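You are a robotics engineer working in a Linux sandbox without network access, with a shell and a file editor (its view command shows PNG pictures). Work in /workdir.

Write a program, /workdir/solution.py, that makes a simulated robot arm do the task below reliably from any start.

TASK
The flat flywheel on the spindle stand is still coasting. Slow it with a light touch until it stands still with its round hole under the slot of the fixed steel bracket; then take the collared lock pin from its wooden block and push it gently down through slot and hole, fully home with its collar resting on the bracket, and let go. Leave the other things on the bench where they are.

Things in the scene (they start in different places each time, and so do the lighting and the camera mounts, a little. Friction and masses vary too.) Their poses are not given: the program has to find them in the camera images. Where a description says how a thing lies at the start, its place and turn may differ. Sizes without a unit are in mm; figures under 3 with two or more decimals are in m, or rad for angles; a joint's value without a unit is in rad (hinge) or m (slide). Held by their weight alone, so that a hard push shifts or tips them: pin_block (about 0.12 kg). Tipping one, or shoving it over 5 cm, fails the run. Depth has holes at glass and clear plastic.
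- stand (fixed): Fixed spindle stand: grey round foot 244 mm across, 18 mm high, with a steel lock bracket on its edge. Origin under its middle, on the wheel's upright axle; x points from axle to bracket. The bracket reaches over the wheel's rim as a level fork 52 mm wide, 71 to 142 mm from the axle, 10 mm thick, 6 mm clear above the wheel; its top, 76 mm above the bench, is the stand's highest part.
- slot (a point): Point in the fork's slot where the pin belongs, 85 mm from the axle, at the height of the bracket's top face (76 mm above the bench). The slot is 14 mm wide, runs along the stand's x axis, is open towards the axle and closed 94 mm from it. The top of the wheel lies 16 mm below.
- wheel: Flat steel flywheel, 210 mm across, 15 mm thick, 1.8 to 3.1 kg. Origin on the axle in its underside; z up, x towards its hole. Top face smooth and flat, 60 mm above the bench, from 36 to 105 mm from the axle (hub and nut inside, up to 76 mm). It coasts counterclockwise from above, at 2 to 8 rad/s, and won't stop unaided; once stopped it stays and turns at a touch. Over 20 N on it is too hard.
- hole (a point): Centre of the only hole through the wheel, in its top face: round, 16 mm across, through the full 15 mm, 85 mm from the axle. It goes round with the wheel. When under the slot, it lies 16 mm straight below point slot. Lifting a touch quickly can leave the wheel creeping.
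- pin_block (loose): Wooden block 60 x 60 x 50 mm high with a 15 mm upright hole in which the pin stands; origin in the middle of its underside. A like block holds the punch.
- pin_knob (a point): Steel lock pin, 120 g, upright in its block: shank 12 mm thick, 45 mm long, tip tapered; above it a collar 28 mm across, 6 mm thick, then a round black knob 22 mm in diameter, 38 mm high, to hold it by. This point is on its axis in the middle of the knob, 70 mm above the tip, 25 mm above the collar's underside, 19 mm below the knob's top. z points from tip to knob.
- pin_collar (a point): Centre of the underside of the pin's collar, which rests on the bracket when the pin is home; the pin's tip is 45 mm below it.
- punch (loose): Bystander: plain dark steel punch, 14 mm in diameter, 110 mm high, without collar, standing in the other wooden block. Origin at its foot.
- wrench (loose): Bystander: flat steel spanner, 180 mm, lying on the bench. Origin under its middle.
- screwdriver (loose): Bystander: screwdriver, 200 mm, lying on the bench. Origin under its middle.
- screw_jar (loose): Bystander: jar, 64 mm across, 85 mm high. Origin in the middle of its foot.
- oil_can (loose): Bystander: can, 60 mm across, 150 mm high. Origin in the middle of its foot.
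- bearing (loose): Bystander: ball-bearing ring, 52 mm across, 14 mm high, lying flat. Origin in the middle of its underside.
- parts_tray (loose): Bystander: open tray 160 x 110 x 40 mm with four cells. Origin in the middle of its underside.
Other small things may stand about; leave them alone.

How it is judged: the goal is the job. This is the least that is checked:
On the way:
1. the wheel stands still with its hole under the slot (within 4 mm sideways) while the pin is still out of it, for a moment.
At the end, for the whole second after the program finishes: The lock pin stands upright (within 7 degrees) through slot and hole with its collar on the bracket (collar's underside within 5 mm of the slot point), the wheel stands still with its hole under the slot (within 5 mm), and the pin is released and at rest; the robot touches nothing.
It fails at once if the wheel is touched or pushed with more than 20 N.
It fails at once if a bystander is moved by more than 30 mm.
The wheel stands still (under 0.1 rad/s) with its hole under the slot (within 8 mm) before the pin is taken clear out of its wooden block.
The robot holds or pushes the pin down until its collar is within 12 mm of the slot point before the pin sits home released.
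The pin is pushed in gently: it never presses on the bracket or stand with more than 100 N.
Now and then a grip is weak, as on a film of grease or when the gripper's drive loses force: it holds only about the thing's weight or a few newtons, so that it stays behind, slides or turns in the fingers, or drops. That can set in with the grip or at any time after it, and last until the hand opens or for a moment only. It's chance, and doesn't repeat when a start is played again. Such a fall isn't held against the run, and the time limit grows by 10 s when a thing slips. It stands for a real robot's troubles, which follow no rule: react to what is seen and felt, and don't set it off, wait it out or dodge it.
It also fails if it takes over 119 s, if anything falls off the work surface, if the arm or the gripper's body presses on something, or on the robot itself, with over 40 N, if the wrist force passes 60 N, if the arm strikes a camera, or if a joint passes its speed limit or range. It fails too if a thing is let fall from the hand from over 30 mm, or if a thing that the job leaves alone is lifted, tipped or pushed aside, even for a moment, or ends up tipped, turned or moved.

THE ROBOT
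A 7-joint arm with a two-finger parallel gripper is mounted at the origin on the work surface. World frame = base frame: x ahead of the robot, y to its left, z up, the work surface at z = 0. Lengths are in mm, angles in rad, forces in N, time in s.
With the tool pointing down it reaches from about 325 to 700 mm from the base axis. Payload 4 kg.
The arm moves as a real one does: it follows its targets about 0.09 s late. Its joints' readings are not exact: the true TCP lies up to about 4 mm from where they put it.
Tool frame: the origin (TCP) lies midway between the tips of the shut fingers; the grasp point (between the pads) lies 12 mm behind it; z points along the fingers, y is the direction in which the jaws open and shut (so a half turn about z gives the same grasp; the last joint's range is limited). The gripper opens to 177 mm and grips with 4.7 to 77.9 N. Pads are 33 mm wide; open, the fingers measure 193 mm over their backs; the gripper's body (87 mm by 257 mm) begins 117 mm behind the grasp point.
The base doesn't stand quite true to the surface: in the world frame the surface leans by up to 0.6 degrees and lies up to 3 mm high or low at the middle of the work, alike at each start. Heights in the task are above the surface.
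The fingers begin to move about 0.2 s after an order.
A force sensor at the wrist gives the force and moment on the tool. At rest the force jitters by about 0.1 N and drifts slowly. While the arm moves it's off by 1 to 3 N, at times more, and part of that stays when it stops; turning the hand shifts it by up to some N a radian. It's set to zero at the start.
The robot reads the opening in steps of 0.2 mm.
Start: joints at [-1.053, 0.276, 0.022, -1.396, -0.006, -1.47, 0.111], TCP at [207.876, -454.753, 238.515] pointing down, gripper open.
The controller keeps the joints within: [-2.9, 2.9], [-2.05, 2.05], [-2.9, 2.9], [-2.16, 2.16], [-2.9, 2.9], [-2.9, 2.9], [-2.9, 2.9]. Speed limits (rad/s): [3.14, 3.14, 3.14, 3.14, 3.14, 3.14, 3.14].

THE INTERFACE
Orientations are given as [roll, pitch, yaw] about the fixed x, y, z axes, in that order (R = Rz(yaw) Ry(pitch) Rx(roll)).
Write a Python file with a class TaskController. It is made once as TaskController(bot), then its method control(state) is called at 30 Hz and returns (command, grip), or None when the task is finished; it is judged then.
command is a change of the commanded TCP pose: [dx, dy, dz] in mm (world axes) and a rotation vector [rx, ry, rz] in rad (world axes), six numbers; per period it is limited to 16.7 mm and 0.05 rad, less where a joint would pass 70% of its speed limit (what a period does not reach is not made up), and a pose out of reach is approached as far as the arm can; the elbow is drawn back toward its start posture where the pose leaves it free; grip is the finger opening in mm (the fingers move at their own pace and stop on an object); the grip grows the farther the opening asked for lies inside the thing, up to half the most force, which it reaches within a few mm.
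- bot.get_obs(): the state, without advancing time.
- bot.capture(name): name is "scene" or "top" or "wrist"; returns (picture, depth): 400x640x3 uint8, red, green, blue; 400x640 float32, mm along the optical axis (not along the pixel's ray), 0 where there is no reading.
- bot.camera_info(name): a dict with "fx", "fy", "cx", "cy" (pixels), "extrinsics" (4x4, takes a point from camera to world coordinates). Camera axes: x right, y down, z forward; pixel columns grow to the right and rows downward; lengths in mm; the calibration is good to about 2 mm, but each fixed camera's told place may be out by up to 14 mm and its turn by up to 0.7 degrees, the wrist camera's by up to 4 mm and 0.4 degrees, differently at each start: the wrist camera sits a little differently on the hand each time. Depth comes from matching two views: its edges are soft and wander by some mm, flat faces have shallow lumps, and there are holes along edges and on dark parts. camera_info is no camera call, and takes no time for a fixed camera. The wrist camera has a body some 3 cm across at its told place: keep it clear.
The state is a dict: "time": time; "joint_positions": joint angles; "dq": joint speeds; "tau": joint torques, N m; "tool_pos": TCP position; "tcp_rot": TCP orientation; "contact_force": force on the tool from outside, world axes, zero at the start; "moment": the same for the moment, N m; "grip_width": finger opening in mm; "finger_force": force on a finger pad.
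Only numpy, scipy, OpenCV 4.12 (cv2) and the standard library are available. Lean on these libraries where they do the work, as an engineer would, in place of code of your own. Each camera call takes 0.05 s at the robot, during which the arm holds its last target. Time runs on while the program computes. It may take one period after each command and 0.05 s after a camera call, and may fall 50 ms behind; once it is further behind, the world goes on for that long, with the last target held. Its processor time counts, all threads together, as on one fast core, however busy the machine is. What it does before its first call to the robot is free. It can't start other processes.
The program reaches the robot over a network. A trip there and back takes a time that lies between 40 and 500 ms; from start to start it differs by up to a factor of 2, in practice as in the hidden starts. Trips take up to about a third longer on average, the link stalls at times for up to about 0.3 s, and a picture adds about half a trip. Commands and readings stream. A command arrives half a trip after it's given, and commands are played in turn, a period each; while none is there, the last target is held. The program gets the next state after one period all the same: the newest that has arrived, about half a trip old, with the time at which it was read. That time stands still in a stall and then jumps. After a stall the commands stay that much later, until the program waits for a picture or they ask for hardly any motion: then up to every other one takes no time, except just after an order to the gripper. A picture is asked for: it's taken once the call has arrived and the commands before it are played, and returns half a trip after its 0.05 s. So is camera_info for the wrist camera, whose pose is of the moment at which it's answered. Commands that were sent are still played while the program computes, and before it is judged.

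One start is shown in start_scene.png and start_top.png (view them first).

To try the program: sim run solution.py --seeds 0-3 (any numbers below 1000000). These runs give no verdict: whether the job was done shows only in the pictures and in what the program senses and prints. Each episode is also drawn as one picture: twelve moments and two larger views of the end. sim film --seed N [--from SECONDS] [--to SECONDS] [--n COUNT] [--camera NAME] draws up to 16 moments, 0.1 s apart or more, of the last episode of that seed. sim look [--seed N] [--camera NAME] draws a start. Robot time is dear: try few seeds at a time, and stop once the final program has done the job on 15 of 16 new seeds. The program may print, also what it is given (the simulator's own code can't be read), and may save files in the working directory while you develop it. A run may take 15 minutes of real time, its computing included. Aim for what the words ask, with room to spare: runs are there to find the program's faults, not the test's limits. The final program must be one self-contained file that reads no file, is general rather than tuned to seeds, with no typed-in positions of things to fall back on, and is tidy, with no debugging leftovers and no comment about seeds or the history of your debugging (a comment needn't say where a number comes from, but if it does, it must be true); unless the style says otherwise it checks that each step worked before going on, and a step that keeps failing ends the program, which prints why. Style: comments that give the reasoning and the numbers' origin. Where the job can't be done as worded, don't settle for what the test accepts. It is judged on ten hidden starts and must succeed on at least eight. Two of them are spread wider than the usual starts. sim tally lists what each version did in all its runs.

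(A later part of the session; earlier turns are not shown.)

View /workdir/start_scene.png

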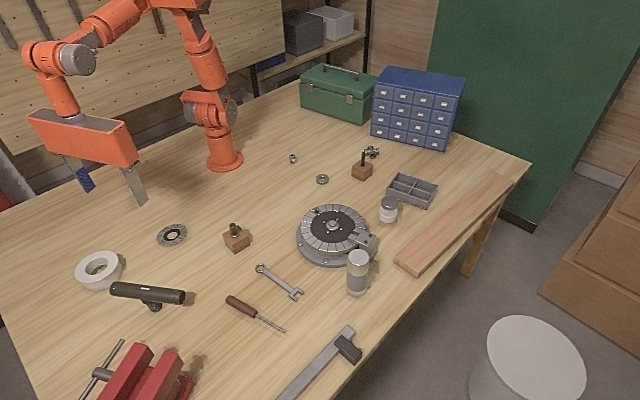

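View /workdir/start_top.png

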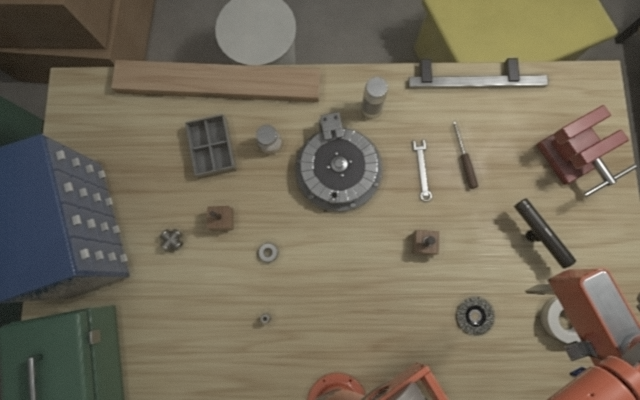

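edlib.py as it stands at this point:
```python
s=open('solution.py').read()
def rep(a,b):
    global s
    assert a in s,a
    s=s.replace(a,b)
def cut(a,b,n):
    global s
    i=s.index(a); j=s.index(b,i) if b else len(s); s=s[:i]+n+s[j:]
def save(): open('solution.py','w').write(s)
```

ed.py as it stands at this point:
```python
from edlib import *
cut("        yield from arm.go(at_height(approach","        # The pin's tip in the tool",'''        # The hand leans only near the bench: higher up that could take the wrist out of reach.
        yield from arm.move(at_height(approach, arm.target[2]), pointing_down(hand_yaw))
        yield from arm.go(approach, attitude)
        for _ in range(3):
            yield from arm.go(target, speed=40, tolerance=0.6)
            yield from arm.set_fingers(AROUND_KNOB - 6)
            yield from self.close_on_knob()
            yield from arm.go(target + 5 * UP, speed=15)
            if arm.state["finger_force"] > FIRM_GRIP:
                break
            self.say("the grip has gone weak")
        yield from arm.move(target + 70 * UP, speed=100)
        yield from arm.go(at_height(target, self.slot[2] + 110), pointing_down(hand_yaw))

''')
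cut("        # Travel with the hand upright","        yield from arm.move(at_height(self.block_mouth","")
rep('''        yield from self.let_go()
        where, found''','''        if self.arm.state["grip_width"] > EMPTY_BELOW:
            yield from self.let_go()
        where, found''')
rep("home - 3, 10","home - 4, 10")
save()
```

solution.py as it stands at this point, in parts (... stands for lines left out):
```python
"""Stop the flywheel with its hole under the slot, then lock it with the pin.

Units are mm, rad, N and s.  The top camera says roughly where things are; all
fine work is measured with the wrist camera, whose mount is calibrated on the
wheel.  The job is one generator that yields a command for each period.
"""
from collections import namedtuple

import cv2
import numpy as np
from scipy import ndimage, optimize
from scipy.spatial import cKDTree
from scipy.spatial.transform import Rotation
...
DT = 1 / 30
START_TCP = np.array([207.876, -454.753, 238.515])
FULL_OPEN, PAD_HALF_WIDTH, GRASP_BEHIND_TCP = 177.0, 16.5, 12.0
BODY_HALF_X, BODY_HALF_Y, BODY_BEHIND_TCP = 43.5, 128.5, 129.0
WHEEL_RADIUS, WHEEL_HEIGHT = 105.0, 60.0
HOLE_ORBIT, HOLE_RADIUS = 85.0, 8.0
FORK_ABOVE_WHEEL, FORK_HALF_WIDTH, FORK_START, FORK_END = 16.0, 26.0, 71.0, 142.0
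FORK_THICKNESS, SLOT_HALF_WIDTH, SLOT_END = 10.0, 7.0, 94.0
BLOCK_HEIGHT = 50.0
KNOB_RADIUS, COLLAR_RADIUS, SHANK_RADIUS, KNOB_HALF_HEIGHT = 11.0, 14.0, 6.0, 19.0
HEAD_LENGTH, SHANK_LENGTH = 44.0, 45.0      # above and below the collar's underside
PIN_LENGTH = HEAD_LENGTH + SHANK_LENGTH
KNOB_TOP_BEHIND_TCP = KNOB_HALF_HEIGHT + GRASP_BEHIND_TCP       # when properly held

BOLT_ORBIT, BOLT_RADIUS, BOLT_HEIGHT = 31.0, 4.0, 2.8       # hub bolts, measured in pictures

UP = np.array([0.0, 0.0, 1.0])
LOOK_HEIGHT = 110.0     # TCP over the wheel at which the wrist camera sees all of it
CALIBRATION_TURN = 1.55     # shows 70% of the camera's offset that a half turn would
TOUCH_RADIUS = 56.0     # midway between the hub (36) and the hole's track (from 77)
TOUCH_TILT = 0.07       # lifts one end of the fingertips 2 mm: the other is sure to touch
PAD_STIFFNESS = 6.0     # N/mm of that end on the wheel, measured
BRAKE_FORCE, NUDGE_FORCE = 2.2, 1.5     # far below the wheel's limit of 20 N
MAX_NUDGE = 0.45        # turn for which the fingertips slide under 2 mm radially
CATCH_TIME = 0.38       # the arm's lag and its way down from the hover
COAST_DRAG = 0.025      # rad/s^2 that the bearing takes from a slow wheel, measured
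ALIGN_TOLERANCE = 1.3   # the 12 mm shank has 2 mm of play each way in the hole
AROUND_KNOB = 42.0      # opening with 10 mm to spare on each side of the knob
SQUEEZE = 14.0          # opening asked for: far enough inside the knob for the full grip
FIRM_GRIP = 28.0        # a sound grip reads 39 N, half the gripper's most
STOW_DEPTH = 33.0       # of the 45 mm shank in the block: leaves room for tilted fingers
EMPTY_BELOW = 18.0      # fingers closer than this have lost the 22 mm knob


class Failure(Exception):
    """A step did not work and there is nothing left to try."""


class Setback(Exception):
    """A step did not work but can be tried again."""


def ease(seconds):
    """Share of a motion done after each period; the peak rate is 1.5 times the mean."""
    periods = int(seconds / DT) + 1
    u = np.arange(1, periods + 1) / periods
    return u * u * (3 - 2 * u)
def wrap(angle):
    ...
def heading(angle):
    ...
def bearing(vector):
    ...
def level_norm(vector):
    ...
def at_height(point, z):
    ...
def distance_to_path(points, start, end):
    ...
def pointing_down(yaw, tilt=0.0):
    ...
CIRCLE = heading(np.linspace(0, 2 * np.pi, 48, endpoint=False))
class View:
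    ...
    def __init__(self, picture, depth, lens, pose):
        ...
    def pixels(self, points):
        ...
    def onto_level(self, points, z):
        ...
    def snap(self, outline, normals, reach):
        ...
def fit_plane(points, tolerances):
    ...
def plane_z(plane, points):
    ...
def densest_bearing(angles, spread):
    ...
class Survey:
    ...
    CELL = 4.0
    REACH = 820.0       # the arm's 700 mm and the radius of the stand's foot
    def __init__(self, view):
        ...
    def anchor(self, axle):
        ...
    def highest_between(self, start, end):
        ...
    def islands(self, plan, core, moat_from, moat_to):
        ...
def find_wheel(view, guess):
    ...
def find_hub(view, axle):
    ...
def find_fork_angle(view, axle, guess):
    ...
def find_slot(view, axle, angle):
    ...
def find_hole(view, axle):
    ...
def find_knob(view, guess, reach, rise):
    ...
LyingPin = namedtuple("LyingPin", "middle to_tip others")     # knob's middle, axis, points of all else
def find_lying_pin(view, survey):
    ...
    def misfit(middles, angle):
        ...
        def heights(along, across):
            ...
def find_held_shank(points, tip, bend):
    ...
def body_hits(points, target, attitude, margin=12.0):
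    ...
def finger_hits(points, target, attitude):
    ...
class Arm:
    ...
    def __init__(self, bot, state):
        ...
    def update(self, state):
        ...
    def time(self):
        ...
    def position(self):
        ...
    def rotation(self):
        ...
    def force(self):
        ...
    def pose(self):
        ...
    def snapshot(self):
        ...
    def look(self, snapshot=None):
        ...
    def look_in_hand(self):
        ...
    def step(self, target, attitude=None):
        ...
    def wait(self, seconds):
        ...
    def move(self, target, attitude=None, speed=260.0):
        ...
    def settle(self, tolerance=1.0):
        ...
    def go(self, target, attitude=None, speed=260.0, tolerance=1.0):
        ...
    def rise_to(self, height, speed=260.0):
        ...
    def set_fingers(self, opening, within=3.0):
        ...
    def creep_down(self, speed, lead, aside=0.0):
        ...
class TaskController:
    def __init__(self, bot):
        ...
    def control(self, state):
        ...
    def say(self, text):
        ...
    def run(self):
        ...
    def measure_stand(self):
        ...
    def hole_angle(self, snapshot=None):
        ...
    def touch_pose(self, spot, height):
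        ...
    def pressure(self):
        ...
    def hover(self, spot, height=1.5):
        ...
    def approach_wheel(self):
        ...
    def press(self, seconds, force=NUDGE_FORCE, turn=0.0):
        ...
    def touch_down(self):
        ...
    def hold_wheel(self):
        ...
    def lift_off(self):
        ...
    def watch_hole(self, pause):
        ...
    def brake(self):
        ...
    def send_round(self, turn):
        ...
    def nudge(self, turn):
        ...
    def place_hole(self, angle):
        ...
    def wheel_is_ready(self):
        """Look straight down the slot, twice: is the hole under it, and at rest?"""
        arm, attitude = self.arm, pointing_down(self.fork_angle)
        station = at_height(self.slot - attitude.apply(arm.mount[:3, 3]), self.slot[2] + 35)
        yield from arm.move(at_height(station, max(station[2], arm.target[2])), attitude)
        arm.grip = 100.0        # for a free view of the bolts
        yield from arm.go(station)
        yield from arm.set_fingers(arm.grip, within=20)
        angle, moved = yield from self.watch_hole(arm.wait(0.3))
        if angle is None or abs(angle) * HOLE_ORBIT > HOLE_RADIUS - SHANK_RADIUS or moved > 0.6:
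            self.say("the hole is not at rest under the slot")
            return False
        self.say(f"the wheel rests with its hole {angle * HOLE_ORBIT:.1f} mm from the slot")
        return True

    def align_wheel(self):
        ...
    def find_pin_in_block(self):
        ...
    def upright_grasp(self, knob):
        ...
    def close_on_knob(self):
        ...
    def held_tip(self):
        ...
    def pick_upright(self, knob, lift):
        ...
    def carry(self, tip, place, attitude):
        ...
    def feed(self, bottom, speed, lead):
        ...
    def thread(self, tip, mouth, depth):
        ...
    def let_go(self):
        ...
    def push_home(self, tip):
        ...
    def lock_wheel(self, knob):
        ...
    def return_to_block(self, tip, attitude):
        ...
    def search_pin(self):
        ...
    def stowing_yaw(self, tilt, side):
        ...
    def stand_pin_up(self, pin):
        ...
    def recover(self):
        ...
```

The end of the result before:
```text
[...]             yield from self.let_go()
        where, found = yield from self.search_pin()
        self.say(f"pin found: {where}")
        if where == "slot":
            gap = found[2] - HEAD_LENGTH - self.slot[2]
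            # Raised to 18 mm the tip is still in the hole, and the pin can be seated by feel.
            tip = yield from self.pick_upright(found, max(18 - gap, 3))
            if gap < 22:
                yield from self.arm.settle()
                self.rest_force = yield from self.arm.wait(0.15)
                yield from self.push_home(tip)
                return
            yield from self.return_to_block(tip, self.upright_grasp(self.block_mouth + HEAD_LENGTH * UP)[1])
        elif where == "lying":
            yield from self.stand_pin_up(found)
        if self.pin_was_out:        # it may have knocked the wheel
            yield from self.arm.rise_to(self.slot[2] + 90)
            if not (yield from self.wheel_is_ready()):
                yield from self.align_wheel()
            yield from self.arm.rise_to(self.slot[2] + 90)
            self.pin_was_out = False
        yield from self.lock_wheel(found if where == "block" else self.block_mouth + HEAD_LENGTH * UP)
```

```bash
cd /workdir; cat > ed.py <<'E'
from edlib import *
rep("FORK_THICKNESS, SLOT_HALF_WIDTH, SLOT_END = 10.0, 7.0, 94.0","SLOT_HALF_WIDTH, SLOT_END = 7.0, 94.0")
cut("BOLT_ORBIT, BOLT_RADIUS, BOLT_HEIGHT =","class Failure",'''BOLT_ORBIT, BOLT_RADIUS, BOLT_HEIGHT = 31.0, 4.0, 2.8       # hub bolts, measured in pictures

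# Working the wheel.
LOOK_HEIGHT = 110.0         # TCP over the wheel at which the wrist camera sees all of it
CALIBRATION_TURN = 1.55     # shows 70% of the camera's offset that a half turn would
TOUCH_RADIUS = 56.0         # midway between the hub (36) and the hole's track (from 77)
TOUCH_TILT = 0.07           # lifts one end of the fingertips 2 mm: the other is sure to touch
PAD_STIFFNESS = 6.0         # N/mm of that end on the wheel, measured
BRAKE_FORCE = 2.2           # far below the wheel's limit of 20 N
NUDGE_FORCE = 1.5           # the lighter the touch, the cleaner the lift-off
MAX_NUDGE = 0.45            # turn for which the fingertips slide under 2 mm radially
CATCH_TIME = 0.38           # the arm's lag and its way down from the hover
COAST_DRAG = 0.025          # rad/s^2 that the bearing takes from a slow wheel, measured
ALIGN_TOLERANCE = 1.1       # aim: about half the 2 mm that the shank has each way in the hole
READY_TOLERANCE = 2.5       # limit: that play and a little of the taper; the task allows 4

# Handling the pin.
AROUND_KNOB = 42.0          # opening with 10 mm to spare on each side of the knob
SQUEEZE = 14.0              # opening asked for: far enough inside the knob for the full grip
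FIRM_GRIP = 28.0            # a sound grip reads 39 N, half the gripper's most
EMPTY_BELOW = 18.0          # fingers closer than this have lost the 22 mm knob
STOW_DEPTH = 33.0           # of the 45 mm shank in the block: leaves room for tilted fingers

UP = np.array([0.0, 0.0, 1.0])


''')
rep("> HOLE_RADIUS - SHANK_RADIUS or moved","> READY_TOLERANCE or moved")
rep('''wheel.  The job is one generator that yields a command for each period.
''','''wheel.  The job is one generator that yields a command for each period:

1. Brake the wheel with the shut fingertips on its top face.
2. Let it coast slowly, catch it as the hole reaches the slot, and nudge it true.
3. Take the pin from its block, feed it through slot and hole by feel, let go and look.
4. If the pin slips or falls, find it again and carry on from there.
''')
save()
E
python3 ed.py; python3 -m pyflakes solution.py 2>&1 | head -3; sim run solution.py --seeds 100-103 | grep -v printed; sim run solution.py --seeds 104-107| grep -v printed
```

```text
seed 100: ran (56.56 s, 0.23 s of it while the program computed)
  peaks (forces smoothed over 0.04 s; joint_speed as a share of its limit): {'wrist_N': 7.23, 'joint_speed': 0.42}
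    [ 28.1 s] the wheel rests with its hole -0.1 mm from the slot
    [ 55.1 s] the knob is [-0.5  0.4  0.4] mm from its seated place
    [ 55.1 s] done: the pin is home
seed 101: ran (51.77 s, 0.27 s of it while the program computed)
  peaks (forces smoothed over 0.04 s; joint_speed as a share of its limit): {'wrist_N': 8.77, 'joint_speed': 0.44}
    [ 29.8 s] the wheel rests with its hole -0.8 mm from the slot
    [ 50.4 s] the knob is [-0.2  0.  -0.5] mm from its seated place
    [ 50.4 s] done: the pin is home
seed 102: ran (64.56 s, 0.21 s of it while the program computed)
  peaks (forces smoothed over 0.04 s; joint_speed as a share of its limit): {'wrist_N': 11.54, 'joint_speed': 0.43}
    [ 26.5 s] the wheel rests with its hole -0.0 mm from the slot
    [ 39.8 s] the pin slips in the fingers
    [ 43.7 s] pin found: block
    [ 63.1 s] the knob is [ 0.9 -0.1  0. ] mm from its seated place
    [ 63.1 s] done: the pin is home
seed 103: ran (58.23 s, 0.28 s of it while the program computed)
  peaks (forces smoothed over 0.04 s; joint_speed as a share of its limit): {'wrist_N': 12.65, 'joint_speed': 0.45}
    [ 33.8 s] the wheel rests with its hole 1.0 mm from the slot
    [ 56.8 s] the knob is [-0.3 -0.3 -0.2] mm from its seated place
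    [ 56.8 s] done: the pin is home
seed 100 drawn, picture: /workdir/pics/film_44_100.png
seed 101 drawn, picture: /workdir/pics/film_44_101.png
seed 102 drawn, picture: /workdir/pics/film_44_102.png
seed 103 drawn, picture: /workdir/pics/film_44_103.png
4 run
seed 104: ran (63.69 s, 0.23 s of it while the program computed)
  peaks (forces smoothed over 0.04 s; joint_speed as a share of its limit): {'wrist_N': 10.04, 'joint_speed': 0.43}
    [ 37.6 s] the wheel rests with its hole -0.6 mm from the slot
    [ 62.3 s] the knob is [-0.1  0.5 -0.4] mm from its seated place
    [ 62.3 s] done: the pin is home
seed 105: ran (67.93 s, 0.21 s of it while the program computed)
  peaks (forces smoothed over 0.04 s; joint_speed as a share of its limit): {'wrist_N': 11.84, 'joint_speed': 0.44}
    [ 41.0 s] the wheel rests with its hole -0.2 mm from the slot
    [ 66.5 s] the knob is [-0.2  0.2 -0.3] mm from its seated place
    [ 66.5 s] done: the pin is home
seed 106: ran (53.33 s, 0.24 s of it while the program computed)
  peaks (forces smoothed over 0.04 s; joint_speed as a share of its limit): {'wrist_N': 8.92, 'joint_speed': 0.45}
    [ 32.1 s] the wheel rests with its hole 0.3 mm from the slot
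    [ 52.0 s] the knob is [0.4 0.5 0.2] mm from its seated place
    [ 52.0 s] done: the pin is home
seed 107: ran (53.09 s, 0.26 s of it while the program computed)
  peaks (forces smoothed over 0.04 s; joint_speed as a share of its limit): {'wrist_N': 10.49, 'joint_speed': 0.45}
    [ 28.3 s] the wheel rests with its hole 0.5 mm from the slot
    [ 51.7 s] the knob is [0.2 0.1 0.1] mm from its seated place
    [ 51.7 s] done: the pin is home
seed 104 drawn, picture: /workdir/pics/film_48_104.png
seed 105 drawn, picture: /workdir/pics/film_48_105.png
seed 106 drawn, picture: /workdir/pics/film_48_106.png
seed 107 drawn, picture: /workdir/pics/film_48_107.png
4 run
```

```bash
cd /workdir; sim run solution.py --seeds 108-111 | grep -vE "printed|drawn"; sim run solution.py --seeds 112-115| grep -vE "printed|drawn"; python3 - <<'E'
import cv2,glob,numpy as np
L=[cv2.resize(cv2.imread(glob.glob(f'pics/film_*_{s}.png')[0])[675:],(660,248),interpolation=cv2.INTER_AREA) for s in range(100,116)]
L+=[L[0]*0]*2
cv2.imwrite('a.png',np.vstack([np.hstack(L[i:i+3]) for i in range(0,18,3)]))
E
sim tally | tail -8
```

View /workdir/a.png

```text
seed 108: ran (72.88 s, 0.24 s of it while the program computed)
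  peaks (forces smoothed over 0.04 s; joint_speed as a share of its limit): {'wrist_N': 8.77, 'joint_speed': 0.44}
    [ 47.9 s] the wheel rests with its hole 0.1 mm from the slot
    [ 71.5 s] the knob is [ 0.7 -0.3 -0.7] mm from its seated place
    [ 71.5 s] done: the pin is home
seed 109: ran (63.49 s, 0.22 s of it while the program computed)
  peaks (forces smoothed over 0.04 s; joint_speed as a share of its limit): {'wrist_N': 6.4, 'joint_speed': 0.43}
    [ 37.9 s] the wheel rests with its hole -0.4 mm from the slot
    [ 62.1 s] the knob is [0.4 0.8 0.6] mm from its seated place
    [ 62.1 s] done: the pin is home
seed 110: ran (55.62 s, 0.22 s of it while the program computed)
  peaks (forces smoothed over 0.04 s; joint_speed as a share of its limit): {'wrist_N': 9.17, 'joint_speed': 0.42}
    [ 31.4 s] the wheel rests with its hole -1.5 mm from the slot
    [ 54.2 s] the knob is [-0.6  0.4  0.2] mm from its seated place
    [ 54.2 s] done: the pin is home
seed 111: ran (53.31 s, 0.24 s of it while the program computed)
  peaks (forces smoothed over 0.04 s; joint_speed as a share of its limit): {'wrist_N': 9.44, 'joint_speed': 0.45}
    [ 28.4 s] the wheel rests with its hole -0.6 mm from the slot
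    [ 51.9 s] the knob is [-0.2 -0.5  0.5] mm from its seated place
    [ 51.9 s] done: the pin is home
4 run
seed 112: ran (76.49 s, 0.19 s of it while the program computed)
  peaks (forces smoothed over 0.04 s; joint_speed as a share of its limit): {'wrist_N': 10.21, 'joint_speed': 0.42}
    [ 45.8 s] the wheel rests with its hole -0.7 mm from the slot
    [ 75.0 s] the knob is [ 0.6  1.  -0.1] mm from its seated place
    [ 75.0 s] done: the pin is home
seed 113: ran (57.3 s, 0.33 s of it while the program computed)
  peaks (forces smoothed over 0.04 s; joint_speed as a share of its limit): {'wrist_N': 8.93, 'joint_speed': 0.44}
    [ 34.9 s] the wheel rests with its hole 0.0 mm from the slot
    [ 55.9 s] the knob is [ 0.8 -0.  -0.6] mm from its seated place
    [ 55.9 s] done: the pin is home
seed 114: ran (47.23 s, 0.27 s of it while the program computed)
  peaks (forces smoothed over 0.04 s; joint_speed as a share of its limit): {'wrist_N': 8.96, 'joint_speed': 0.44}
    [ 25.0 s] the wheel rests with its hole 0.9 mm from the slot
    [ 45.9 s] the knob is [-0.1  0.1 -0. ] mm from its seated place
    [ 45.9 s] done: the pin is home
seed 115: ran (61.8 s, 0.23 s of it while the program computed)
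  peaks (forces smoothed over 0.04 s; joint_speed as a share of its limit): {'wrist_N': 10.12, 'joint_speed': 0.45}
    [ 34.0 s] the wheel rests with its hole 1.1 mm from the slot
    [ 60.4 s] the knob is [ 0.3 -1.   0.9] mm from its seated place
    [ 60.4 s] done: the pin is home
4 run
version 7, dev.py: 4 runs, on seeds 4-7; peak wrist force 11 N, highest fall 0 mm, largest shift of a thing to be left alone 0 mm
version 8, dev.py: 4 runs, on seeds 4,8-10; peak wrist force 13 N, highest fall 0 mm, largest shift of a thing to be left alone 1 mm
version 9, dev.py: 3 runs, on seeds 10-12; peak wrist force 9 N, highest fall 64 mm, largest shift of a thing to be left alone 1 mm
version 10, dev.py: 1 runs, on seeds 13; peak wrist force 11 N, highest fall 35 mm, largest shift of a thing to be left alone 0 mm
version 11, dev.py: 2 runs, on seeds 12,14; peak wrist force 46 N, highest fall 83 mm, largest shift of a thing to be left alone 0 mm
version 12, dev.py: 2 runs, on seeds 14-15; peak wrist force 10 N, highest fall 55 mm, largest shift of a thing to be left alone 1 mm
version 13, dev.py: 1 runs, on seeds 14; peak wrist force 9 N, highest fall 50 mm, largest shift of a thing to be left alone 3 mm
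version 14, solution.py as it stands: 16 runs, on seeds 100-115; peak wrist force 13 N, highest fall 0 mm, largest shift of a thing to be left alone 2 mm
```

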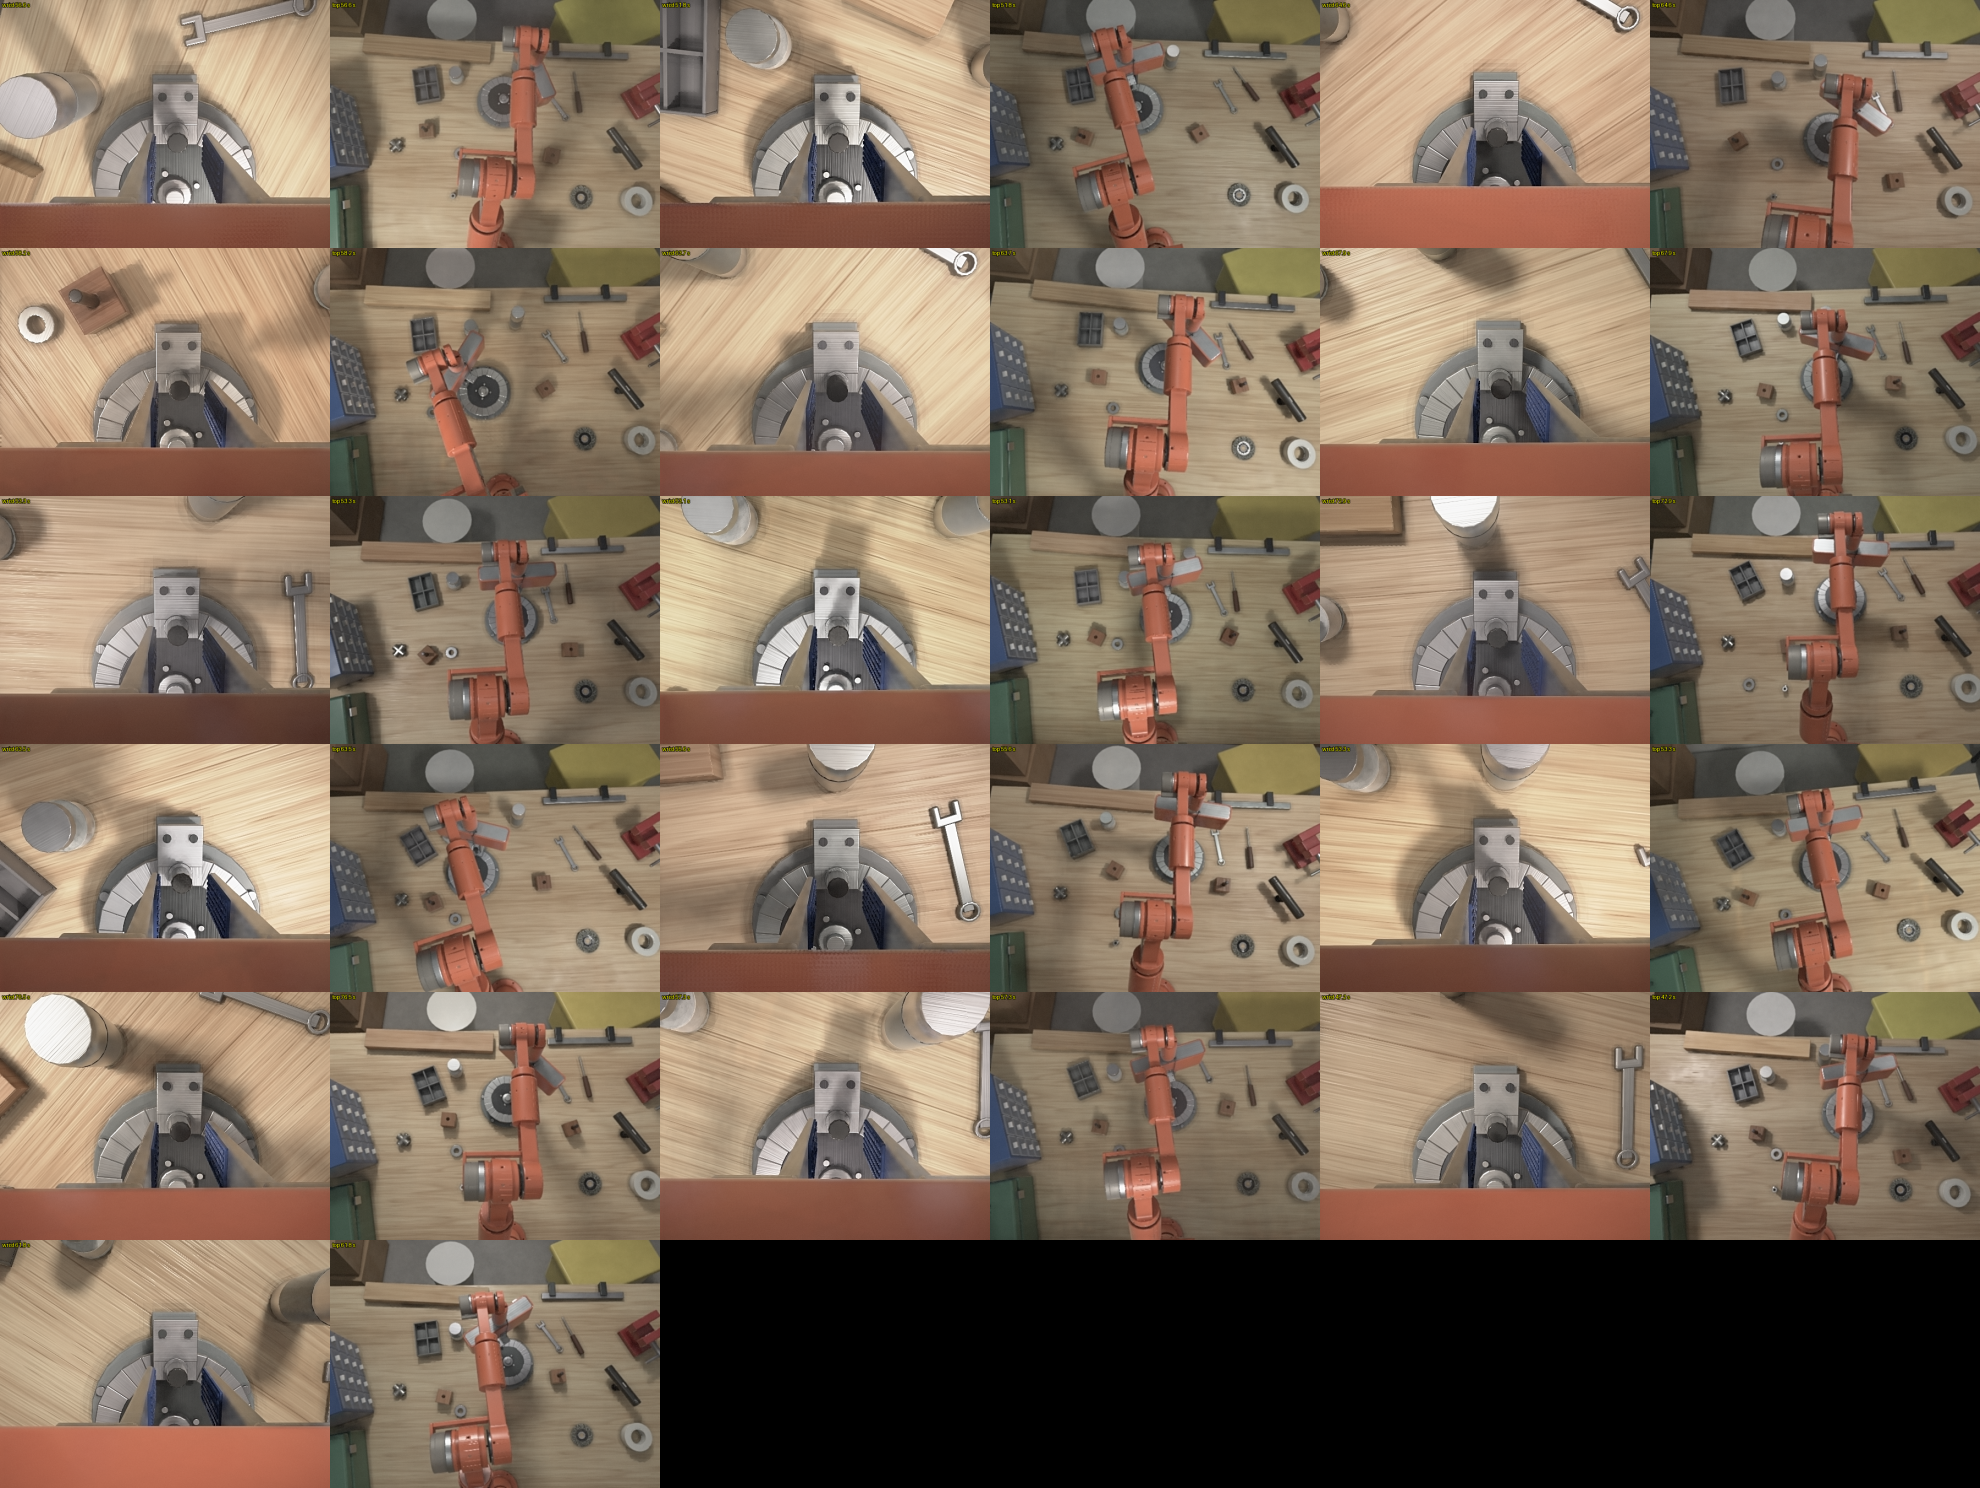

